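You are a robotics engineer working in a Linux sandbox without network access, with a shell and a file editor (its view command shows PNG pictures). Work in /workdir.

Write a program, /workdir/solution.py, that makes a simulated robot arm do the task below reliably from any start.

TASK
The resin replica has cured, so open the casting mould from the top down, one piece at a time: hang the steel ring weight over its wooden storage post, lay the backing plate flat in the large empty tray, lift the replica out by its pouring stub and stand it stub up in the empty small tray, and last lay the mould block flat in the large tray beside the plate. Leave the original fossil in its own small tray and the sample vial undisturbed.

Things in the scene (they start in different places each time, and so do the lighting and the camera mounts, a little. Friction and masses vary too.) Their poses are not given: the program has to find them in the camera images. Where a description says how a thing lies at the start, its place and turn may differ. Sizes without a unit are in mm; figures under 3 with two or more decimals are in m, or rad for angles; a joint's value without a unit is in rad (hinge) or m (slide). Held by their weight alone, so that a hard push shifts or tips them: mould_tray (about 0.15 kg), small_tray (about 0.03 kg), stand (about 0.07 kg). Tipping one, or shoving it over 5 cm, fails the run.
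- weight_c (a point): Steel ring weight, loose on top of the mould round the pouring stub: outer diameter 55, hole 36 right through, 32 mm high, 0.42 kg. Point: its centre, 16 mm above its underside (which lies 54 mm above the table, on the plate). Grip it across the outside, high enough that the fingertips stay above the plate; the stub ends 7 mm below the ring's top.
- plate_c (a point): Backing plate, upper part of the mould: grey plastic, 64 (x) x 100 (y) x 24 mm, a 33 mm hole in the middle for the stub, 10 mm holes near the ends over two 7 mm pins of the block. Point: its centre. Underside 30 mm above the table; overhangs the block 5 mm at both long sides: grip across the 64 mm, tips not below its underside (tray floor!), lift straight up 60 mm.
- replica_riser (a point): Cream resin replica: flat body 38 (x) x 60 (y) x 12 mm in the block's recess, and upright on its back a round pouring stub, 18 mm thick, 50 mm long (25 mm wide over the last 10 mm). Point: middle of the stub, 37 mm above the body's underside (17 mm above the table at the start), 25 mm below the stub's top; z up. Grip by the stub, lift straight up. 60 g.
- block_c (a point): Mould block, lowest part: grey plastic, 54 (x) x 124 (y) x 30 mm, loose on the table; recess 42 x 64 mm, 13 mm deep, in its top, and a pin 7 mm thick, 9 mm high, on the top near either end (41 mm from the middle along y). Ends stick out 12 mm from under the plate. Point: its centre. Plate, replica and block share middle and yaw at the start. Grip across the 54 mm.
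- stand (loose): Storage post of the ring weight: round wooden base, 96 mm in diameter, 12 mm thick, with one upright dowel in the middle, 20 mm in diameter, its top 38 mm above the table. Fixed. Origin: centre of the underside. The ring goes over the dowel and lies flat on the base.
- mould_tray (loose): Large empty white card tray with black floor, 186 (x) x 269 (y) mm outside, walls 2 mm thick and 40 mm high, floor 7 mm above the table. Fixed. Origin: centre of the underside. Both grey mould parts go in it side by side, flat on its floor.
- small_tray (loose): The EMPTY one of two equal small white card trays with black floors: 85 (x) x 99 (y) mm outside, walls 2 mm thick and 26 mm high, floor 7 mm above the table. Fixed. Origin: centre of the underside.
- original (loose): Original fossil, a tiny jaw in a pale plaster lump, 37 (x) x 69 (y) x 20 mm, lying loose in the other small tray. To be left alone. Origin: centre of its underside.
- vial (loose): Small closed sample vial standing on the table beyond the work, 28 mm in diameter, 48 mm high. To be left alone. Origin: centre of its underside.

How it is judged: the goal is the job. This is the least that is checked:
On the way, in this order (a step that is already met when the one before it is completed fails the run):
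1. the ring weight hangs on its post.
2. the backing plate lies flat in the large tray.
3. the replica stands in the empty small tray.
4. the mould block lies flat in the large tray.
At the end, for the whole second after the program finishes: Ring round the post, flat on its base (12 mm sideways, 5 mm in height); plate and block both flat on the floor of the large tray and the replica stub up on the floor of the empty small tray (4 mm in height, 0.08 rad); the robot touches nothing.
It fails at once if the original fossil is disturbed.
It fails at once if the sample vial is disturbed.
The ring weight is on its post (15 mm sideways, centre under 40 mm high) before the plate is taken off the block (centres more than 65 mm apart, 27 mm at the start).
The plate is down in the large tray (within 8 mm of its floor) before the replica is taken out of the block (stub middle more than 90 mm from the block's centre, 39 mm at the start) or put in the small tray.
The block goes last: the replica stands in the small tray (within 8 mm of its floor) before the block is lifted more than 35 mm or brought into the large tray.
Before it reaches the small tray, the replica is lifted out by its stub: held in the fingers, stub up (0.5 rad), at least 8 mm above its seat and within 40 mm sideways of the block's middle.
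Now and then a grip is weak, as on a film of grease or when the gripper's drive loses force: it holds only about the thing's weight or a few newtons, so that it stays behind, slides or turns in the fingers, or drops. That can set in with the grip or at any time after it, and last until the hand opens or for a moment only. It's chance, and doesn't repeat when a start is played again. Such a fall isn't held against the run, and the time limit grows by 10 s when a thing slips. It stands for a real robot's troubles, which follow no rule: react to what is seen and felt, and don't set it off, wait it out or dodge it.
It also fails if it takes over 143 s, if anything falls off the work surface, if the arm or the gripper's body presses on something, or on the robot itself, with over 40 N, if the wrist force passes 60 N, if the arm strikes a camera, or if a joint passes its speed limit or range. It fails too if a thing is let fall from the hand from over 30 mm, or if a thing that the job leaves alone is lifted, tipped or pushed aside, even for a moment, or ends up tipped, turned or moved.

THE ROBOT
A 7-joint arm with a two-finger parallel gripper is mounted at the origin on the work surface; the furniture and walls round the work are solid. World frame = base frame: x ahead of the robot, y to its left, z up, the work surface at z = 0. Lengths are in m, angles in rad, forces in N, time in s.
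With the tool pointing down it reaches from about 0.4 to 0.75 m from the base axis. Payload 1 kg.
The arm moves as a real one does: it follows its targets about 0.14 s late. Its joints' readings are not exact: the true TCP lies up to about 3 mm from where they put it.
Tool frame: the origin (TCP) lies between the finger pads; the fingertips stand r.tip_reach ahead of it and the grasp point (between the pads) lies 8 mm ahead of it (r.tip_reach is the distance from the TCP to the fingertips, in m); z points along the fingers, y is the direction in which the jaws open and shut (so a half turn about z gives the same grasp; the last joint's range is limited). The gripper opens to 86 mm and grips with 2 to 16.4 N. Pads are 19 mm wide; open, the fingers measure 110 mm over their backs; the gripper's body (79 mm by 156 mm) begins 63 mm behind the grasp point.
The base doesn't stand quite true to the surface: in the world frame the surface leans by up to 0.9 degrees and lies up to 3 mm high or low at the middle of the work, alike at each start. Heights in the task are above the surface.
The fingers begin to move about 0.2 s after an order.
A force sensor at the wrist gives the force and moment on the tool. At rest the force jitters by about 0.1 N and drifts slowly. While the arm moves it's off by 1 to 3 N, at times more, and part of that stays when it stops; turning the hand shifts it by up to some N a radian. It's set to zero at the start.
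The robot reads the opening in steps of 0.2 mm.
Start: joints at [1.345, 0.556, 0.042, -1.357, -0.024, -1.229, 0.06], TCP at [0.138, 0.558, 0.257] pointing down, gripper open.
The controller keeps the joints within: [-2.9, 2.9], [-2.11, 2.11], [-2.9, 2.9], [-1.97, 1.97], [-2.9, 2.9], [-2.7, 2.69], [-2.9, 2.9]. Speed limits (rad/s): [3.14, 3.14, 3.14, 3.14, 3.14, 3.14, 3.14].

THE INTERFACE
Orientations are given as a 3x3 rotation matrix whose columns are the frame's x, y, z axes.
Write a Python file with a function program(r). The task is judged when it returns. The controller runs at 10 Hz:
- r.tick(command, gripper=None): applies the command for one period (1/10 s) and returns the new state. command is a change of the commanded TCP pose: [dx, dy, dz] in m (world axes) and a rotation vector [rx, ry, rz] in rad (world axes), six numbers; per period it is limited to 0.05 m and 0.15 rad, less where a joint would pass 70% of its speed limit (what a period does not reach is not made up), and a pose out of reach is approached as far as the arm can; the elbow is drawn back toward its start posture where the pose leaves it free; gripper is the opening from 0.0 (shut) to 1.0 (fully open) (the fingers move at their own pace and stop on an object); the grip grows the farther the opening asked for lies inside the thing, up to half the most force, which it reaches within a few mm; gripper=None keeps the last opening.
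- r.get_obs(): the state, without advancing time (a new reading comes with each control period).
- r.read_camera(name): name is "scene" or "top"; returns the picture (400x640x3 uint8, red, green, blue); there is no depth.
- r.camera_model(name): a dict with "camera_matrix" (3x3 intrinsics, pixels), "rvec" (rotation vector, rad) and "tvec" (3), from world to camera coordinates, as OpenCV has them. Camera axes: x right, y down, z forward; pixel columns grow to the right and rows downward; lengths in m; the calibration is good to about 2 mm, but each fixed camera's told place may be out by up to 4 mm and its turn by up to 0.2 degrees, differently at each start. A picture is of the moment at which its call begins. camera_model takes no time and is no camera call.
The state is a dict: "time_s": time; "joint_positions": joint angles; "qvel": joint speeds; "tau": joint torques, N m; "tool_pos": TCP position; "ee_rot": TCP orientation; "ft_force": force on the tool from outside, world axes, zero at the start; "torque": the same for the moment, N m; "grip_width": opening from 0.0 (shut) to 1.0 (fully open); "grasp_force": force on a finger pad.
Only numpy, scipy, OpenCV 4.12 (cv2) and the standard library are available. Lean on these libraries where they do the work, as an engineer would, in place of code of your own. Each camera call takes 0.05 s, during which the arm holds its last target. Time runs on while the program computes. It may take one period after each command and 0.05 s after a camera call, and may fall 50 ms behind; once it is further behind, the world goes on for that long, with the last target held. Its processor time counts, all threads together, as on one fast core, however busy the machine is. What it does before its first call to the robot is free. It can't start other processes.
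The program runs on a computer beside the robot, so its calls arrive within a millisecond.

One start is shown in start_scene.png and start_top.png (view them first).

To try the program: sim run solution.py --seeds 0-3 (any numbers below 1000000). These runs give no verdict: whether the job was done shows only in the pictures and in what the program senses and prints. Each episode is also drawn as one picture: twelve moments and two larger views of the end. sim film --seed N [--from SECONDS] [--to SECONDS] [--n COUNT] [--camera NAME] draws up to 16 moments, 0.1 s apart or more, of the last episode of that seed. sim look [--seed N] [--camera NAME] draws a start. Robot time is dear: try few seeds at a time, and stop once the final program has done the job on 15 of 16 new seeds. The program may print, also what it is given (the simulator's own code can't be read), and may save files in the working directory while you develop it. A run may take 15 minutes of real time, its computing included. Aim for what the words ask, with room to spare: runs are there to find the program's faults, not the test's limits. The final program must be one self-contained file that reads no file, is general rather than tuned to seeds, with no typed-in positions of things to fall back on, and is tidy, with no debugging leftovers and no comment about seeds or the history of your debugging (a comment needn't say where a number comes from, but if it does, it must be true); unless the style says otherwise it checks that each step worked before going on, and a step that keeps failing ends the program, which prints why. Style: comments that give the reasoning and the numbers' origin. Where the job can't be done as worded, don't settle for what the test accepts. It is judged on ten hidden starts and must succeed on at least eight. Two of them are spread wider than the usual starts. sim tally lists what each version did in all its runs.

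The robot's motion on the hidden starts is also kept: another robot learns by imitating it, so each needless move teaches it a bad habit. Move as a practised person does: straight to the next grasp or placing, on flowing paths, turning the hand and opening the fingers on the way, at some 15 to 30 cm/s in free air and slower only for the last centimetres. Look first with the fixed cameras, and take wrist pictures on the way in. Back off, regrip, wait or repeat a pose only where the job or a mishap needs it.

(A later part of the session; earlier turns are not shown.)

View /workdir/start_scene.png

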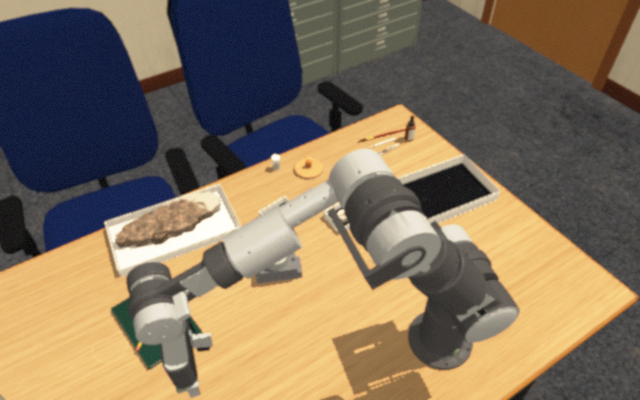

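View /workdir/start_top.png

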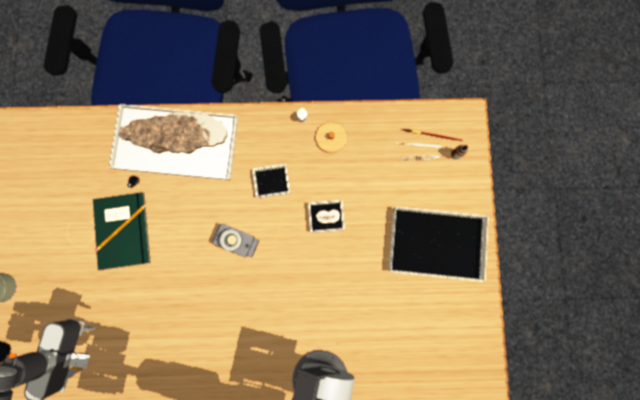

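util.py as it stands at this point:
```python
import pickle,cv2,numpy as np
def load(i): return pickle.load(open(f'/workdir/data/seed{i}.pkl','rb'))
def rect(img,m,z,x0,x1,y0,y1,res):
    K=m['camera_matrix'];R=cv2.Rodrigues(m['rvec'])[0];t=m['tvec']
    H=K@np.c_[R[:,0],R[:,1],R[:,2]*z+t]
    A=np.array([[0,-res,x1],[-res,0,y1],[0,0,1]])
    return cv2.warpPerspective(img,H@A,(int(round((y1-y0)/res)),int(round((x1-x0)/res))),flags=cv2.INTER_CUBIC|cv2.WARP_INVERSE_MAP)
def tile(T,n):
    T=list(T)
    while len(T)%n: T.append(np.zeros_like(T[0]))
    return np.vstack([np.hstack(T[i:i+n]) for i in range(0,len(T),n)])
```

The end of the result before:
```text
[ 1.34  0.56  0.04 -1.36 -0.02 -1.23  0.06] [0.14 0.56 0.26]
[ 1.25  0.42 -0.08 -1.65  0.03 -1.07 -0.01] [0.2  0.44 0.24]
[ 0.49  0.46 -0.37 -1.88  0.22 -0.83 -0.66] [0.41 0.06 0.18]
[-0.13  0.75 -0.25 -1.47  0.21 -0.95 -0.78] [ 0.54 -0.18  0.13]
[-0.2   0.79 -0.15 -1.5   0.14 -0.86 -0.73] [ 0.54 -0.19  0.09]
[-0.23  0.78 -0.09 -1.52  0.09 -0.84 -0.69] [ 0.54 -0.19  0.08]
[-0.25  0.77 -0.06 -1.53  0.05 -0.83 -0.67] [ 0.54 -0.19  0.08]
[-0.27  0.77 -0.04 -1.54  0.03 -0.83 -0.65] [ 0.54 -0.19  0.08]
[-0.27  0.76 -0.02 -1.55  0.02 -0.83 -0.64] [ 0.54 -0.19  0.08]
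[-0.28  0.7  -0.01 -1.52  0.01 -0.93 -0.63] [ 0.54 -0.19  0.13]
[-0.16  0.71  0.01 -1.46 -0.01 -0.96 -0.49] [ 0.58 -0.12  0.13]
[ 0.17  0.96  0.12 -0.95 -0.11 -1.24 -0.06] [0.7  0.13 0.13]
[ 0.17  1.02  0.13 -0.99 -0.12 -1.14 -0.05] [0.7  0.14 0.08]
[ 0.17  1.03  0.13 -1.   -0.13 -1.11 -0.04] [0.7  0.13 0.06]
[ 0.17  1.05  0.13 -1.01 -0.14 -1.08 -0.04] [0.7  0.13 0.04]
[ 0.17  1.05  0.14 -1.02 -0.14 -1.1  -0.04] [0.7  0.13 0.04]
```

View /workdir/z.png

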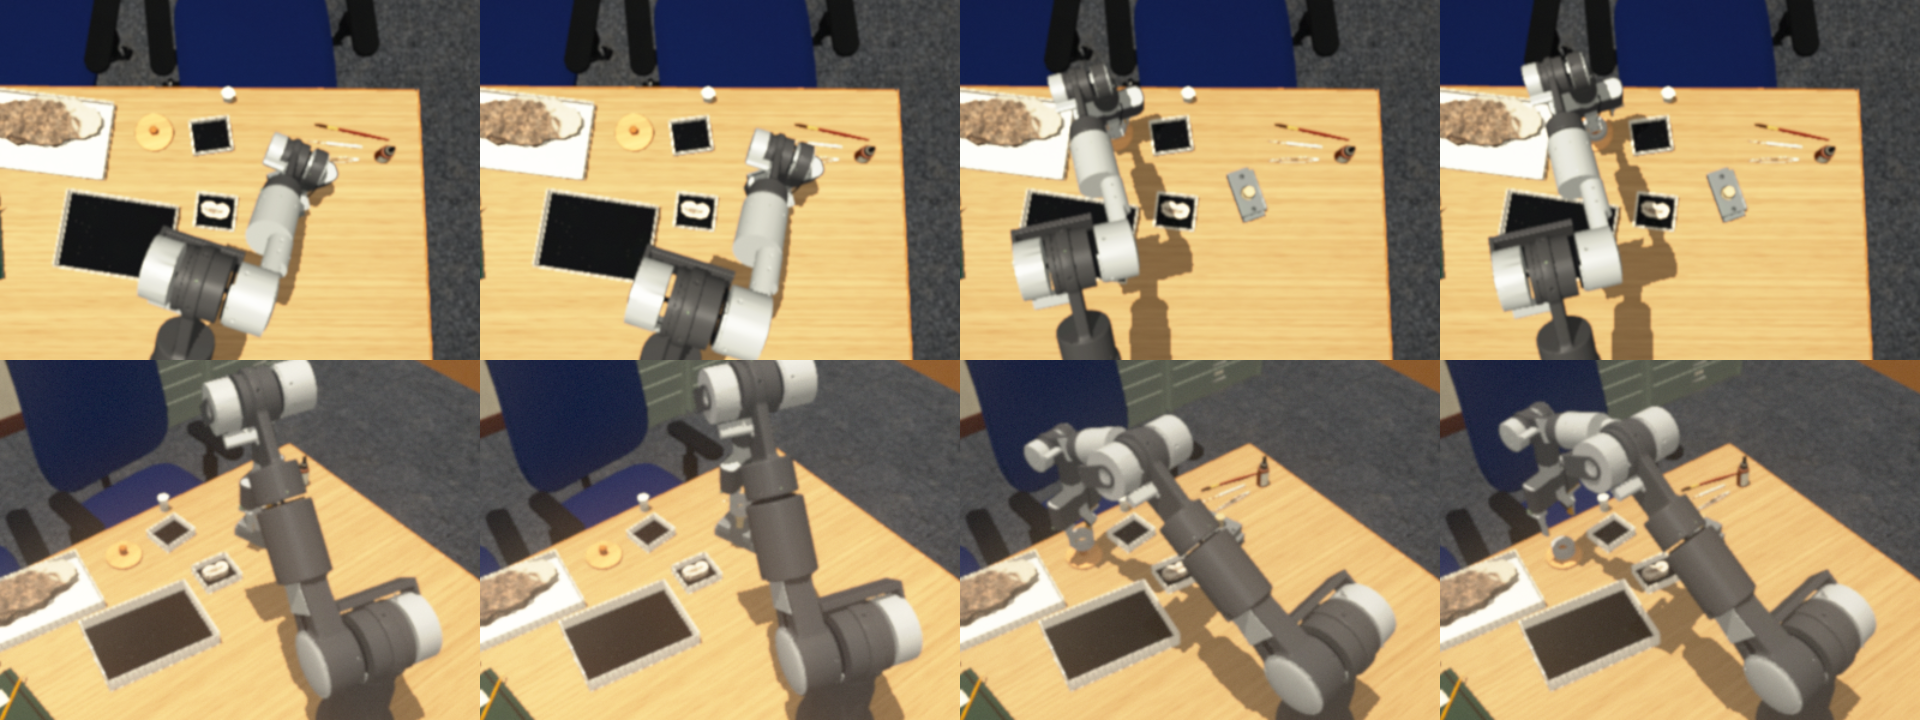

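```bash
cd /workdir; cat > solution.py <<'E'
"""Open the casting mould from the top down: ring weight, backing plate, replica, block."""
from dataclasses import dataclass

import cv2
import numpy as np
from scipy.interpolate import BPoly
from scipy.optimize import least_squares
from scipy.spatial.transform import Rotation

cv2.setNumThreads(1)
MM = 1e-3
UP = np.array([0.0, 0.0, 1.0])


class Failed(Exception):
    """The job cannot go on."""


class Mishap(Exception):
    """A step went wrong, and may be tried again."""


def turn(vector):
    return Rotation.from_rotvec(vector).as_matrix()


def rot_z(yaw):
    return turn(yaw * UP)


def yaw_of(R):
    return np.arctan2(R[1, 0], R[0, 0])


def azimuth(p):
    return np.arctan2(p[1], p[0])


def wrap(angle, period=2 * np.pi):
    return (angle + period / 2) % period - period / 2


# ---------------------------------------------------------------- shapes

def box(width, length):
    return np.array([[1, 1], [-1, 1], [-1, -1], [1, -1]]) * [width / 2, length / 2] * MM


def disc(diameter, y=0):
    a = np.linspace(0, 2 * np.pi, 20, endpoint=False)
    return (np.c_[np.cos(a), np.sin(a)] * diameter / 2 + [0, y]) * MM


def mark(outline, z, shade, facing=1):
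    return [(np.c_[outline, np.full(len(outline), z * MM)], facing * UP, shade)]


def prism(outline, z0, z1, name):
    faces = mark(outline, z0, name + " under", -1) + mark(outline, z1, name + " top")
    low, high = faces[0][0], faces[1][0]
    for i in range(len(outline)):
        j = (i + 1) % len(outline)
        faces.append((np.array([low[i], low[j], high[j], high[i]]), np.cross(low[j] - low[i], UP),
                      f"{name} side {i if len(outline) == 4 else ''}"))
    return faces


POST = prism(disc(96), 0, 12, "base") + prism(disc(20), 12, 38, "dowel")
STUB_HEAD = mark(disc(25), 62, "head top")


@dataclass
class Piece:
    name: str
    faces: list
    width: float
    height: float
    tips: float
    seat: float
    lift: float
    R: np.ndarray = None
    p: np.ndarray = None


def make_pieces():
    ring = prism(disc(55), 0, 32, "ring") + mark(disc(36), 32, "ring hole")
    plate = (prism(box(64, 100), 0, 24, "plate") + mark(disc(33), 24, "plate hole")
             + mark(disc(10, 41), 24, "pin hole") + mark(disc(10, -41), 24, "pin hole"))
    replica = (prism(box(38, 60), 0, 12, "body") + prism(disc(18), 12, 52, "stub")
               + prism(disc(25), 52, 62, "head"))
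    block = prism(box(54, 124), 0, 30, "block") + mark(box(42, 64), 30, "recess")
    return [Piece("ring", ring, 55 * MM, 32 * MM, 8 * MM, 54 * MM, 42 * MM),
            Piece("plate", plate, 64 * MM, 24 * MM, 6 * MM, 30 * MM, 62 * MM),
            Piece("replica", replica, 18 * MM, 62 * MM, 26 * MM, 17 * MM, 40 * MM),
            Piece("block", block, 54 * MM, 30 * MM, 8 * MM, 0.0, 55 * MM)]


# ---------------------------------------------------------------- seeing

CELL, CORNER, GRID = 2 * MM, np.array([0.10, -0.65]), (380, 650)
SUBPIXELS = 4


def cell_xy(cell):
    return CORNER + CELL * np.asarray(cell, float)


def radii(reach):
    g = np.arange(-int(reach / CELL), int(reach / CELL) + 1) * CELL
    return np.hypot(g[:, None], g)


def mean_over(image, mask):
    return cv2.filter2D(image, -1, mask.astype(np.float32) / mask.sum())


def spread_over(image, mask):
    return np.sqrt(np.maximum(mean_over(image * image, mask) - mean_over(image, mask) ** 2, 0))


def peak(score):
    _, best, _, cell = cv2.minMaxLoc(score)
    return best, cell_xy(cell)


def warmth(image):
    return np.log((image[..., 0] + 8) / (image[..., 2] + 8))


class View:
    def __init__(self, r, camera="top"):
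        model = r.camera_model(camera)
        self.image = r.read_camera(camera).astype(np.float32)
        self.K = np.asarray(model["camera_matrix"])
        self.R, self.t = turn(np.ravel(model["rvec"])), np.ravel(model["tvec"])
        self.eye = -self.R.T @ self.t
        self.wood = np.median(self.plan(0.0, step=8).reshape(-1, 3), axis=0)

    def project(self, points):
        q = (points @ self.R.T + self.t) @ self.K.T
        return q[..., :2] / q[..., 2:]

    def plan(self, z, step=1):
        cells = [[CELL * step, 0, CORNER[0]], [0, CELL * step, CORNER[1]], [0, 0, 1]]
        H = self.K @ np.c_[self.R[:, :2], self.R[:, 2] * z + self.t] @ cells
        return cv2.warpPerspective(self.image, H, (GRID[0] // step, GRID[1] // step),
                                   flags=cv2.INTER_LINEAR | cv2.WARP_INVERSE_MAP, borderMode=cv2.BORDER_REPLICATE)


class Patch:
    def __init__(self, view, centre, radius):
        half = int(radius * view.K[0, 0] / np.linalg.norm(view.eye - centre))
        middle = np.round(view.project(centre))
        self.view, self.origin, self.size = view, middle - half, 2 * half + 1
        along = view.wood / np.linalg.norm(view.wood)
        self.weights = np.eye(3) - 0.65 * np.outer(along, along)
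        self.seen = cv2.getRectSubPix(view.image, (self.size, self.size), tuple(middle)).reshape(-1, 3) @ self.weights

    def misfit(self, parts):
        v, shades = self.view, {}
        labels = np.zeros((self.size * SUBPIXELS,) * 2, np.uint8)
        for faces, R, p in parts:
            eye, M, shift = R.T @ (v.eye - p), v.K @ v.R @ R, v.K @ (v.R @ p + v.t)
            for corners, normal, shade in faces:
                if normal @ (eye - corners[0]) > 0:
                    q = corners @ M.T + shift
                    pixels = (q[:, :2] / q[:, 2:] - self.origin + 0.5) * SUBPIXELS - 0.5
                    cv2.fillConvexPoly(labels, np.round(pixels * 16).astype(np.int32),
                                       shades.setdefault(shade, len(shades) + 1), shift=4)
        cover = [cv2.resize(cv2.compare(labels, i, cv2.CMP_EQ), (self.size,) * 2, interpolation=cv2.INTER_AREA)
                 for i in range(len(shades) + 1)]
        A = np.stack([cv2.GaussianBlur(c / np.float32(255), (0, 0), 0.9).ravel() for c in cover], axis=1)
        colours = np.linalg.solve(A.T @ A + 0.01 * np.eye(A.shape[1]), A.T @ self.seen)
        return (A @ colours - self.seen).ravel()


def fit(patch, parts_of, guess, steps):
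    guess, steps = np.asarray(guess), np.asarray(steps)

    def misfit(u):
        return patch.misfit(parts_of(guess + u * steps))

    def slopes(u):
        return np.stack([(misfit(u + d) - misfit(u - d)) / 2 for d in np.eye(len(u))], axis=1)

    best = least_squares(misfit, np.zeros(len(guess)), slopes, loss="soft_l1", f_scale=5,
                         xtol=0.02, ftol=0.002, max_nfev=8)
    return guess + best.x * steps, best.cost / len(best.fun)


def find_ring(view, top):
    grey, d = view.plan(top).mean(axis=2), radii(31 * MM)
    pattern = np.select([d < 12.5 * MM, d < 18 * MM, d < 27.5 * MM], [1, -1, 1], -0.3).astype(np.float32)
    pattern, inside = cv2.GaussianBlur(pattern, (0, 0), 1.3), d < 31 * MM
    pattern = (pattern - pattern[inside].mean()) * inside
    pattern /= np.sqrt(inside.sum() * (pattern ** 2).sum())
    return peak(cv2.filter2D(grey, -1, pattern) / np.hypot(spread_over(grey, inside), 5))


def find_mould(view, pieces):
    ring, plate, replica, block = pieces
    score, xy = find_ring(view, ring.seat + ring.height)
    if score < 0.45:
        raise Failed("the mould is not to be seen")
    grey = cell_xy(np.argwhere(warmth(view.plan(40 * MM)) < 0.6 * warmth(view.wood))[:, ::-1])
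    grey = grey[np.linalg.norm(grey - xy, axis=1) < 70 * MM]
    across = np.linalg.eigh(np.cov(grey.T))[1][:, 0]

    def stack(x):
        R = rot_z(x[2])
        return [(block.faces, R, np.r_[x[:2], block.seat]), (plate.faces, R, np.r_[x[:2], plate.seat]),
                (ring.faces, R, np.r_[x[3:], ring.seat]), (STUB_HEAD, R, np.r_[x[:2], replica.seat])]

    x, _ = fit(Patch(view, np.r_[xy, 40 * MM], 85 * MM), stack, [*xy, azimuth(across), *xy], [MM, MM, 0.02, MM, MM])
    for piece in pieces:
        piece.R, piece.p = rot_z(x[2]), np.r_[x[3:] if piece is ring else x[:2], piece.seat]


def find_post(view):
    image, d = view.plan(33 * MM), radii(40 * MM)
    warm, dowel, base = warmth(image), d < 8 * MM, (d > 18 * MM) & (d < 40 * MM)
    score = (mean_over(warm, dowel) - mean_over(warm, base)) / (spread_over(warm, base) + 0.05)
    score, xy = peak(score * (mean_over(image[..., 0], base) > 0.8 * view.wood[0])
                     * (mean_over(image[..., 0], dowel) > 0.55 * view.wood[0]))
    if score < 3:
        raise Failed("the post is not to be seen")
    xy, _ = fit(Patch(view, np.r_[xy, 12 * MM], 58 * MM), lambda x: [(POST, np.eye(3), np.r_[x, 0])], xy, [MM, MM])
    return np.r_[xy, 0.0]


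def find_trays(view, size, wall):
    bright = view.plan((7 * MM + wall) / 2).max(axis=2)
    trays = []
    for level in (0.45, 0.35, 0.55, 0.25):
        dark = (bright < level * view.wood.max()).astype(np.uint8)
        for outline in cv2.findContours(dark, cv2.RETR_LIST, cv2.CHAIN_APPROX_NONE)[0]:
            centre, sides, degrees = cv2.minAreaRect(outline)
            short = np.sort(sides) * CELL - size
            if (short.min() < -24 * MM or short.max() > 0
                    or cv2.contourArea(cv2.convexHull(outline)) < 0.88 * np.prod(sides)
                    or cv2.contourArea(outline, oriented=True) > 0
                    or any(np.linalg.norm(cell_xy(centre) - p[:2]) < 40 * MM for _, p, _ in trays)):
                continue
            yaw = np.radians(degrees + 90 * (sides[0] > sides[1]))
            filled = 1 - cv2.getRectSubPix(dark.astype(np.float32), (25, 25), centre).mean()
            trays.append((rot_z(yaw), np.r_[cell_xy(centre), 0.0], filled))
    return sorted(trays, key=lambda tray: tray[2])


def find_vial(view):
    blue, d = view.plan(48 * MM)[..., 2], radii(34 * MM)
    rim = ((d > 24 * MM) & (d < 34 * MM)).astype(np.uint8)
    return peak(mean_over(blue, d < 11 * MM) - cv2.dilate(blue, rim))[1]


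# ---------------------------------------------------------------- moving

TICK = 0.1
STROKE = 86 * MM
FAST, SLOW, CREEP = 0.28, 0.10, 0.035
ACCELERATION = 0.7
TURN_RATE = 1.3
NEAREST = 0.41


def pointing_down(yaw):
    return rot_z(yaw) @ np.diag([1.0, -1.0, -1.0])


def table(p):
    return 0.0


def arch(a, b, avoid=()):
    u = np.linspace(0, 1, 120)
    span = b - a
    side = np.cross(UP, span) / max(np.linalg.norm(span[:2]), MM)
    rise = UP * min(30 * MM, 0.2 * np.linalg.norm(span[:2]))

    def curve(bow):
        points = [a, a + rise, a + rise + 0.15 * span + bow * side, b + rise - 0.15 * span + bow * side, b + rise, b]
        return BPoly(np.array(points)[:, None], [0, 1])(u)

    def cost(bow):
        xy = curve(bow)[:, :2]
        gaps = [(np.linalg.norm(xy, axis=1), NEAREST, 30)] + [(np.linalg.norm(xy - c, axis=1), d, 6) for c, d in avoid]
        return abs(bow) + sum(w * max(0, min(want, gap[0], gap[-1]) - gap.min()) for gap, want, w in gaps)

    return curve(min(np.linspace(-0.5, 0.5, 21) * np.linalg.norm(span[:2]), key=cost))


def line(a, b):
    return np.linspace(a, b, max(2, int(np.linalg.norm(b - a) / MM)))


def timed(legs, R0, R1, end_speed=0.0):
    """legs: (points, speed, turning)"""
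    points = np.vstack([leg[0] for leg in legs])
    limit = np.concatenate([np.full(len(leg[0]), leg[1]) for leg in legs])
    turning = np.concatenate([np.full(len(leg[0]), leg[2]) for leg in legs])
    keep = np.r_[True, np.linalg.norm(np.diff(points, axis=0), axis=1) > 1e-7]
    points, limit, turning = points[keep], limit[keep], turning[keep]
    ds = np.linalg.norm(np.diff(points, axis=0), axis=1)
    s = np.r_[0, np.cumsum(ds)]
    rotation = Rotation.from_matrix(R1 @ R0.T).as_rotvec()
    u = np.r_[0, np.cumsum(ds * turning[1:])]
    u /= max(u[-1], 1e-9)
    share = 0.4 * u + 0.6 * u * u * (3 - 2 * u)
    bend = np.linalg.norm(np.gradient(np.gradient(points, s, axis=0), s, axis=0), axis=1)
    v = np.minimum.reduce([limit, np.sqrt(1.2 / (bend + 1e-6)).clip(0.07),
                           TURN_RATE / (np.linalg.norm(rotation) * np.gradient(share, s) + 1e-6)])
    v[0], v[-1] = 0.0, end_speed
    v = np.sqrt((v ** 2 + 2 * ACCELERATION * np.abs(s[:, None] - s)).min(axis=1))
    t = np.r_[0, np.cumsum(2 * ds / (v[1:] + v[:-1] + 1e-6))]
    for when in np.linspace(0, t[-1], int(np.ceil(t[-1] / TICK)) + 1)[1:]:
        yield np.array([np.interp(when, t, c) for c in points.T]), turn(rotation * np.interp(when, t, share)) @ R0


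class Arm:
    def __init__(self, r):
        self.r, self.state = r, r.get_obs()
        self.p, self.R, self.opening = self.state["tool_pos"].copy(), self.state["ee_rot"].copy(), STROKE
        self.forces = [self.state["ft_force"][2]]

    @property
    def at(self):
        return self.state["tool_pos"]

    @property
    def width(self):
        return self.state["grip_width"] * STROKE

    def tick(self, p=None, R=None, opening=None):
        p, R = self.p if p is None else p, self.R if R is None else R
        self.opening = self.opening if opening is None else opening
        change = np.r_[p - self.p, Rotation.from_matrix(R @ self.R.T).as_rotvec()]
        self.state = self.r.tick(change, float(np.clip(self.opening / STROKE, 0, 1)))
        self.p, self.R = p, R
        self.forces.append(self.state["ft_force"][2])

    def push(self):
        return self.forces[-1] - np.median(self.forces[-12:-1])

    def handy_yaw(self, yaw, *places):
        options = yaw + np.pi * np.arange(-3, 4)
        now = azimuth(self.p) + wrap(yaw_of(self.R) - azimuth(self.p))
        twist = np.max([np.abs(options - azimuth(p)) for p in places], axis=0)
        return options[np.argmin(np.abs(options - now) + 0.3 * twist + 10 * (twist > 2.3))]


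# ---------------------------------------------------------------- the job

class Job:
    def __init__(self, r):
        self.r = r
        view = View(r)
        self.pieces = self.ring, self.plate, self.replica, self.block = make_pieces()
        find_mould(view, self.pieces)
        self.post = find_post(view)
        large = find_trays(view, np.array([186, 269]) * MM, 40 * MM)
        small = find_trays(view, np.array([85, 99]) * MM, 26 * MM)
        if not large or not small or small[0][2] > 0.1:
            raise Failed("the empty trays are not to be seen")
        self.large, self.small = large[0][:2], small[0][:2]
        self.avoid = [(p[:2], 0.11) for _, p, _ in small[1:]] + [(find_vial(view), 0.08)]
        self.offset = np.zeros(3)
        self.arm = Arm(r)

    def goal(self, piece):
        if piece is self.ring:
            return np.eye(3), self.post + 12 * MM * UP
        if piece is self.replica:
            return self.small[0], self.small[1] + 7 * MM * UP
        R, p = self.large
        towards_mould = R[:, 1] * np.sign(R[:, 1] @ (self.block.p - p))
        return R, p + towards_mould * (50 if piece is self.block else -50) * MM + 7 * MM * UP

    def tcp(self, piece, p):
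        return p + self.offset + UP * (table(p) + piece.tips + self.r.tip_reach)

    def pick(self, piece):
        arm = self.arm
        target = self.tcp(piece, piece.p)
        if piece is self.ring:
            yaw = arm.handy_yaw(yaw_of(piece.R), target, self.post)
        else:
            yaw = arm.handy_yaw(yaw_of(piece.R) + np.pi / 2, target)
        opening = min(STROKE, piece.width + 28 * MM)
        clear = np.r_[arm.p[:2], max(arm.p[2], 0.10)]
        above = np.r_[target[:2], max(target[2] + 40 * MM, 0.115 if piece is not self.block else 0.08)]
        near = target + 15 * MM * UP
        for p, R in timed([(line(arm.p, clear), FAST, 0), (arch(clear, above), FAST, 1), (line(above, near), 0.15, 0),
                           (line(near, target), SLOW, 0)], arm.R, pointing_down(yaw)):
            arm.tick(p, R, opening if arm.at[2] > clear[2] - 20 * MM else None)
        arm.tick()
        self.close(piece)

    def close(self, piece):
        arm, moments, side = self.arm, [], None
        jaw = arm.R[:, 1]
        for _ in range(20):
            before = arm.width
            arm.tick(opening=arm.opening - 4 * MM)
            moments.append(arm.state["torque"] @ arm.R[:, 0])
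            change = moments[-1] - np.median(moments[-4:-1]) if len(moments) > 2 else 0
            if arm.state["grasp_force"] > 6:
                break
            if side is None and abs(change) > 0.07:
                side = -np.sign(change) * max(0, (arm.width + before) / 2 - piece.width + MM) / 2
                centre = arm.at - side * jaw
                arm.tick(arm.p - side * jaw, opening=arm.opening - 4 * MM)
        if side is None:
            centre = arm.at
        error = (centre - piece.p - self.offset) @ jaw
        print(piece.name, "side", side, "error %.1f" % (error / MM), "width %.1f" % (arm.width / MM))
        if piece in (self.ring, self.plate):
            self.offset += error * jaw
        arm.tick(opening=0.0)

    def place(self, piece):
        arm = self.arm
        R_goal, p_goal = self.goal(piece)
        target = self.tcp(piece, p_goal)
        yaw = yaw_of(arm.R) if piece is self.ring else arm.handy_yaw(yaw_of(R_goal) + np.pi / 2, target)
        held, z0 = arm.width, arm.at[2] - table(piece.p) - piece.p[2]
        free = arm.p + 15 * MM * UP
        clear = arm.p + piece.lift * UP
        above = target + 55 * MM * UP
        near = target + 10 * MM * UP
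        for p, R in timed([(line(arm.p, free), SLOW, 0), (line(free, clear), 0.15, 0), (arch(clear, above, self.avoid), FAST, 1),
                           (line(above, near), SLOW, 0)], arm.R, pointing_down(yaw), CREEP):
            arm.tick(p, R)
            if arm.width < held - 5 * MM:
                raise Failed(f"lost {piece.name} at {arm.state['time_s']:.1f}")
        while arm.push() < 2.5 and arm.p[2] > target[2] - 14 * MM:
            arm.tick(arm.p - CREEP * TICK * UP)
        print(piece.name, "touch", np.round([*piece.p[:2], *p_goal[:2], (arm.at[2] - z0 - p_goal[2]) / MM], 3), "%.1f" % arm.push())
        arm.tick(np.r_[arm.p[:2], arm.at[2]], opening=piece.width + 18 * MM)
        arm.tick()
        arm.tick()

    def run(self):
        for piece in self.pieces:
            self.pick(piece)
            self.place(piece)
        for p, R in timed([(line(self.arm.p, self.arm.p + 0.08 * UP), FAST, 0)], self.arm.R, self.arm.R):
            self.arm.tick(p, R)


def program(r):
    try:
        Job(r).run()
    except Failed as why:
        print("Stopped:", why)
E
sed -i 's/^@dataclass$/@dataclass(eq=False)/' solution.py
cat > dev.py <<'E'
import pickle, numpy as np, types, sys, traceback
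S=types.ModuleType('S'); sys.modules['S']=S
exec(compile(open('/workdir/solution.py').read(),'solution.py','exec'),S.__dict__)
class Rec:
    def __init__(s,r):
        s.r=r; s.tip_reach=r.tip_reach; s.log=[]; s.pics=[]; s.cmd=None; s.g=1.; s.hook=None
    def get_obs(s): return s.r.get_obs()
    def camera_model(s,n): return s.r.camera_model(n)
    def read_camera(s,n):
        im=s.r.read_camera(n); s.pics.append((n,im,s.r.get_obs())); return im
    def tick(s,c,g=None):
        if s.cmd is None: s.cmd=s.r.get_obs()['tool_pos'].copy()
        if g is not None: s.g=g
        if s.hook: g=s.hook(s,g)
        o=s.r.tick(c,g); s.cmd=s.cmd+np.array(c[:3])
        f=sys._getframe(2)
        s.log.append(dict(o,cmd=s.cmd,g=s.g,tag=f.f_code.co_name)); return o
def program(r,hook=None):
    R=Rec(r); R.hook=hook
    try: S.program(R)
    except Exception: traceback.print_exc(file=sys.stdout)
    m={n:r.camera_model(n) for n in('top','scene')}
    k=int(abs(m['top']['tvec'][0])*1e7); print('key',k)
    pickle.dump((R.log,R.pics,m),open('/workdir/data/r%d.pkl'%k,'wb'))
E
cat > off.py <<'E'
from util import *
import solution as S, time
class F:
    tip_reach=.019
    def __init__(s,d): s.d=d
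    def camera_model(s,n): return s.d[n+'_m']
    def read_camera(s,n): return s.d[n][0]
    def get_obs(s): return s.d['obs']
if __name__=='__main__':
  np.set_printoptions(precision=3,suppress=True)
  for i in range(24):
    t=time.process_time();j=S.Job(F(load(i)))
    print(i,j.block.p[:2],'post',j.post[:2],'L',j.large[1][:2],'%.2f'%S.wrap(S.yaw_of(j.large[0]),np.pi),'S',j.small[1][:2],'%.2f'%S.wrap(S.yaw_of(j.small[0]),np.pi),[a[0] for a in j.avoid],'%.2f'%(time.process_time()-t))
E
OPENBLAS_NUM_THREADS=1 python3 off.py
```

```text
0 [ 0.541 -0.185] post [0.699 0.135] L [0.44  0.216] -0.15 S [ 0.69  -0.005] 0.15 [array([ 0.501, -0.016]), array([ 0.79 , -0.046])] 0.37
1 [0.351 0.383] post [0.484 0.102] L [ 0.365 -0.243] 0.13 S [0.586 0.002] -0.14 [array([ 0.686, -0.132]), array([ 0.778, -0.038])] 0.34
2 [ 0.547 -0.185] post [0.714 0.028] L [0.409 0.21 ] -0.12 S [0.574 0.074] 0.18 [array([ 0.71 , -0.151]), array([ 0.784, -0.054])] 0.33
3 [0.338 0.324] post [0.455 0.089] L [ 0.401 -0.258] 0.02 S [ 0.689 -0.075] -0.08 [array([0.646, 0.071]), array([ 0.778, -0.002])] 0.33
4 [ 0.52  -0.338] post [0.665 0.163] L [0.346 0.261] -0.13 S [0.626 0.003] 0.18 [array([0.457, 0.037]), array([ 0.752, -0.056])] 0.41
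5 [0.423 0.402] post [ 0.685 -0.192] L [ 0.465 -0.293] -0.06 S [0.421 0.07 ] 0.00 [array([0.679, 0.102]), array([0.716, 0.006])] 0.35
6 [ 0.455 -0.391] post [0.707 0.132] L [0.366 0.3  ] -0.03 S [0.513 0.081] -0.18 [array([ 0.674, -0.129]), array([0.782, 0.014])] 0.32
7 [0.444 0.39 ] post [ 0.417 -0.096] L [ 0.461 -0.361] -0.08 S [0.637 0.016] 0.20 [array([0.599, 0.148]), array([ 0.762, -0.04 ])] 0.39
8 [ 0.448 -0.284] post [0.693 0.047] L [0.351 0.297] 0.08 S [ 0.426 -0.042] -0.09 [array([ 0.675, -0.115]), array([0.78, 0.  ])] 0.37
9 [0.476 0.228] post [0.679 0.144] L [ 0.393 -0.198] 0.08 S [0.526 0.042] -0.06 [array([ 0.676, -0.12 ]), array([0.718, 0.012])] 0.35
10 [ 0.476 -0.39 ] post [0.673 0.039] L [0.405 0.316] -0.11 S [ 0.608 -0.119] -0.15 [array([0.493, 0.007]), array([0.764, 0.036])] 0.39
11 [ 0.466 -0.361] post [ 0.55  -0.211] L [0.351 0.241] -0.14 S [ 0.598 -0.006] 0.06 [array([ 0.423, -0.045]), array([ 0.748, -0.038])] 0.39
12 [0.443 0.402] post [0.649 0.091] L [ 0.464 -0.306] -0.10 S [0.471 0.04 ] 0.00 [array([ 0.659, -0.085]), array([0.774, 0.036])] 0.38
13 [0.396 0.307] post [0.564 0.064] L [ 0.494 -0.331] -0.07 S [0.695 0.092] 0.00 [array([ 0.649, -0.106]), array([0.782, 0.062])] 0.40
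14 [0.465 0.409] post [ 0.647 -0.11 ] L [ 0.405 -0.271] 0.11 S [0.675 0.093] -0.10 [array([0.449, 0.044]), array([ 0.736, -0.004])] 0.40
15 [ 0.428 -0.183] post [0.562 0.139] L [0.371 0.241] -0.14 S [ 0.471 -0.03 ] -0.03 [array([ 0.675, -0.136]), array([ 0.748, -0.012])] 0.38
16 [0.402 0.24 ] post [0.463 0.003] L [ 0.364 -0.382] -0.05 S [0.708 0.001] 0.06 [array([0.632, 0.131]), array([ 0.626, -0.128])] 0.38
17 [ 0.438 -0.233] post [ 0.514 -0.036] L [0.396 0.248] -0.04 S [0.671 0.048] 0.00 [array([ 0.65, -0.09]), array([0.764, 0.018])] 0.30
18 [0.398 0.237] post [0.703 0.135] L [ 0.387 -0.327] -0.12 S [0.547 0.095] 0.09 [array([ 0.694, -0.128]), array([0.758, 0.03 ])] 0.35
19 [0.513 0.221] post [ 0.641 -0.139] L [ 0.423 -0.259] -0.13 S [0.579 0.008] 0.00 [array([0.456, 0.065]), array([ 0.76 , -0.002])] 0.35
20 [0.38  0.175] post [ 0.561 -0.065] L [ 0.397 -0.289] 0.01 S [0.557 0.079] 0.13 [array([ 0.689, -0.168]), array([ 0.76 , -0.012])] 0.40
21 [ 0.488 -0.132] post [ 0.664 -0.047] L [0.348 0.318] -0.12 S [0.571 0.087] -0.11 [array([0.415, 0.041]), array([0.74 , 0.016])] 0.39
22 [0.476 0.326] post [ 0.662 -0.069] L [ 0.375 -0.325] 0.04 S [0.671 0.089] -0.03 [array([0.488, 0.042]), array([0.758, 0.018])] 0.37
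23 [ 0.359 -0.27 ] post [0.617 0.033] L [0.396 0.275] -0.11 S [ 0.548 -0.206] 0.00 [array([0.465, 0.019]), array([0.734, 0.004])] 0.35
```

```bash
cd /workdir; sed -i 's/centre = arm.at - side \* jaw/centre = arm.at + side * jaw/; s/arm.tick(arm.p - side \* jaw/arm.tick(arm.p + side * jaw/' solution.py; sim run dev.py --seeds 1-4
```

```text
seed 1: ran (33.07 s, 0.22 s of it while the program computed)
  peaks (forces smoothed over 0.04 s; joint_speed as a share of its limit): {'wrist_N': 15.81, 'joint_speed': 0.5}
  printed:
    ring side None error 1.1 width 56.0
    ring touch [0.349 0.384 0.484 0.102 0.719] 6.7
    plate side None error 0.4 width 64.4
    plate touch [ 0.351  0.383  0.371 -0.293 -1.986] 4.5
    replica side None error 0.0 width 17.9
    replica touch [0.351 0.383 0.586 0.002 1.49 ] 8.7
    block side 0.0018114332476034628 error 2.1 width 54.4
    block touch [ 0.351  0.383  0.358 -0.194 10.374] 17.6
    key 77764
seed 2: ran (31.19 s, 0.24 s of it while the program computed)
  peaks (forces smoothed over 0.04 s; joint_speed as a share of its limit): {'wrist_N': 15.5, 'joint_speed': 0.47}
  printed:
    ring side 0.0038550385784428365 error 4.1 width 56.0
    ring touch [ 0.547 -0.185  0.714  0.028  1.74 ] 6.9
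    plate side -0.002783376198269821 error -2.4 width 64.4
    plate touch [ 0.547 -0.185  0.416  0.26   1.272] 9.4
    replica side None error 0.5 width 17.9
    replica touch [ 0.547 -0.185  0.574  0.074 -0.591] 11.1
    block side None error 0.3 width 54.2
    block touch [ 0.547 -0.185  0.403  0.16  10.366] 17.2
    key 207897
seed 3: ran (33.03 s, 0.28 s of it while the program computed)
  peaks (forces smoothed over 0.04 s; joint_speed as a share of its limit): {'wrist_N': 16.99, 'joint_speed': 0.48}
  printed:
    ring side None error 0.8 width 56.0
    ring touch [0.337 0.326 0.455 0.089 0.331] 22.6
    plate side -0.006875263034837507 error -7.0 width 64.4
    plate touch [ 0.338  0.324  0.402 -0.308 -1.2  ] 3.9
    replica side 0.0017850128594809433 error 2.8 width 17.9
    replica touch [ 0.338  0.324  0.689 -0.075  2.238] 5.5
    block side 0.00380208089782558 error 4.6 width 54.2
    block touch [ 0.338  0.324  0.399 -0.208 20.832] 2.7
    key 133786
seed 4: ran (36.83 s, 0.28 s of it while the program computed)
  peaks (forces smoothed over 0.04 s; joint_speed as a share of its limit): {'wrist_N': 14.61, 'joint_speed': 0.45}
  printed:
    ring side -0.005845686228664954 error -7.3 width 56.0
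    ring touch [ 0.521 -0.335  0.665  0.163  6.1  ] 4.2
    plate side 0.004829319616553668 error 5.7 width 64.4
    plate touch [ 0.52  -0.338  0.353  0.31  -1.286] 16.2
    replica side -0.0017850128594809433 error -1.5 width 17.9
    replica touch [ 0.52  -0.338  0.626  0.003  0.459] 14.4
    block side None error 0.4 width 54.4
    block touch [ 0.52  -0.338  0.34   0.211 17.549] 2.9
    key 122458
seed 1 drawn, picture: /workdir/pics/film_30_1.png
seed 2 drawn, picture: /workdir/pics/film_30_2.png
seed 3 drawn, picture: /workdir/pics/film_30_3.png
seed 4 drawn, picture: /workdir/pics/film_30_4.png
4 run
```

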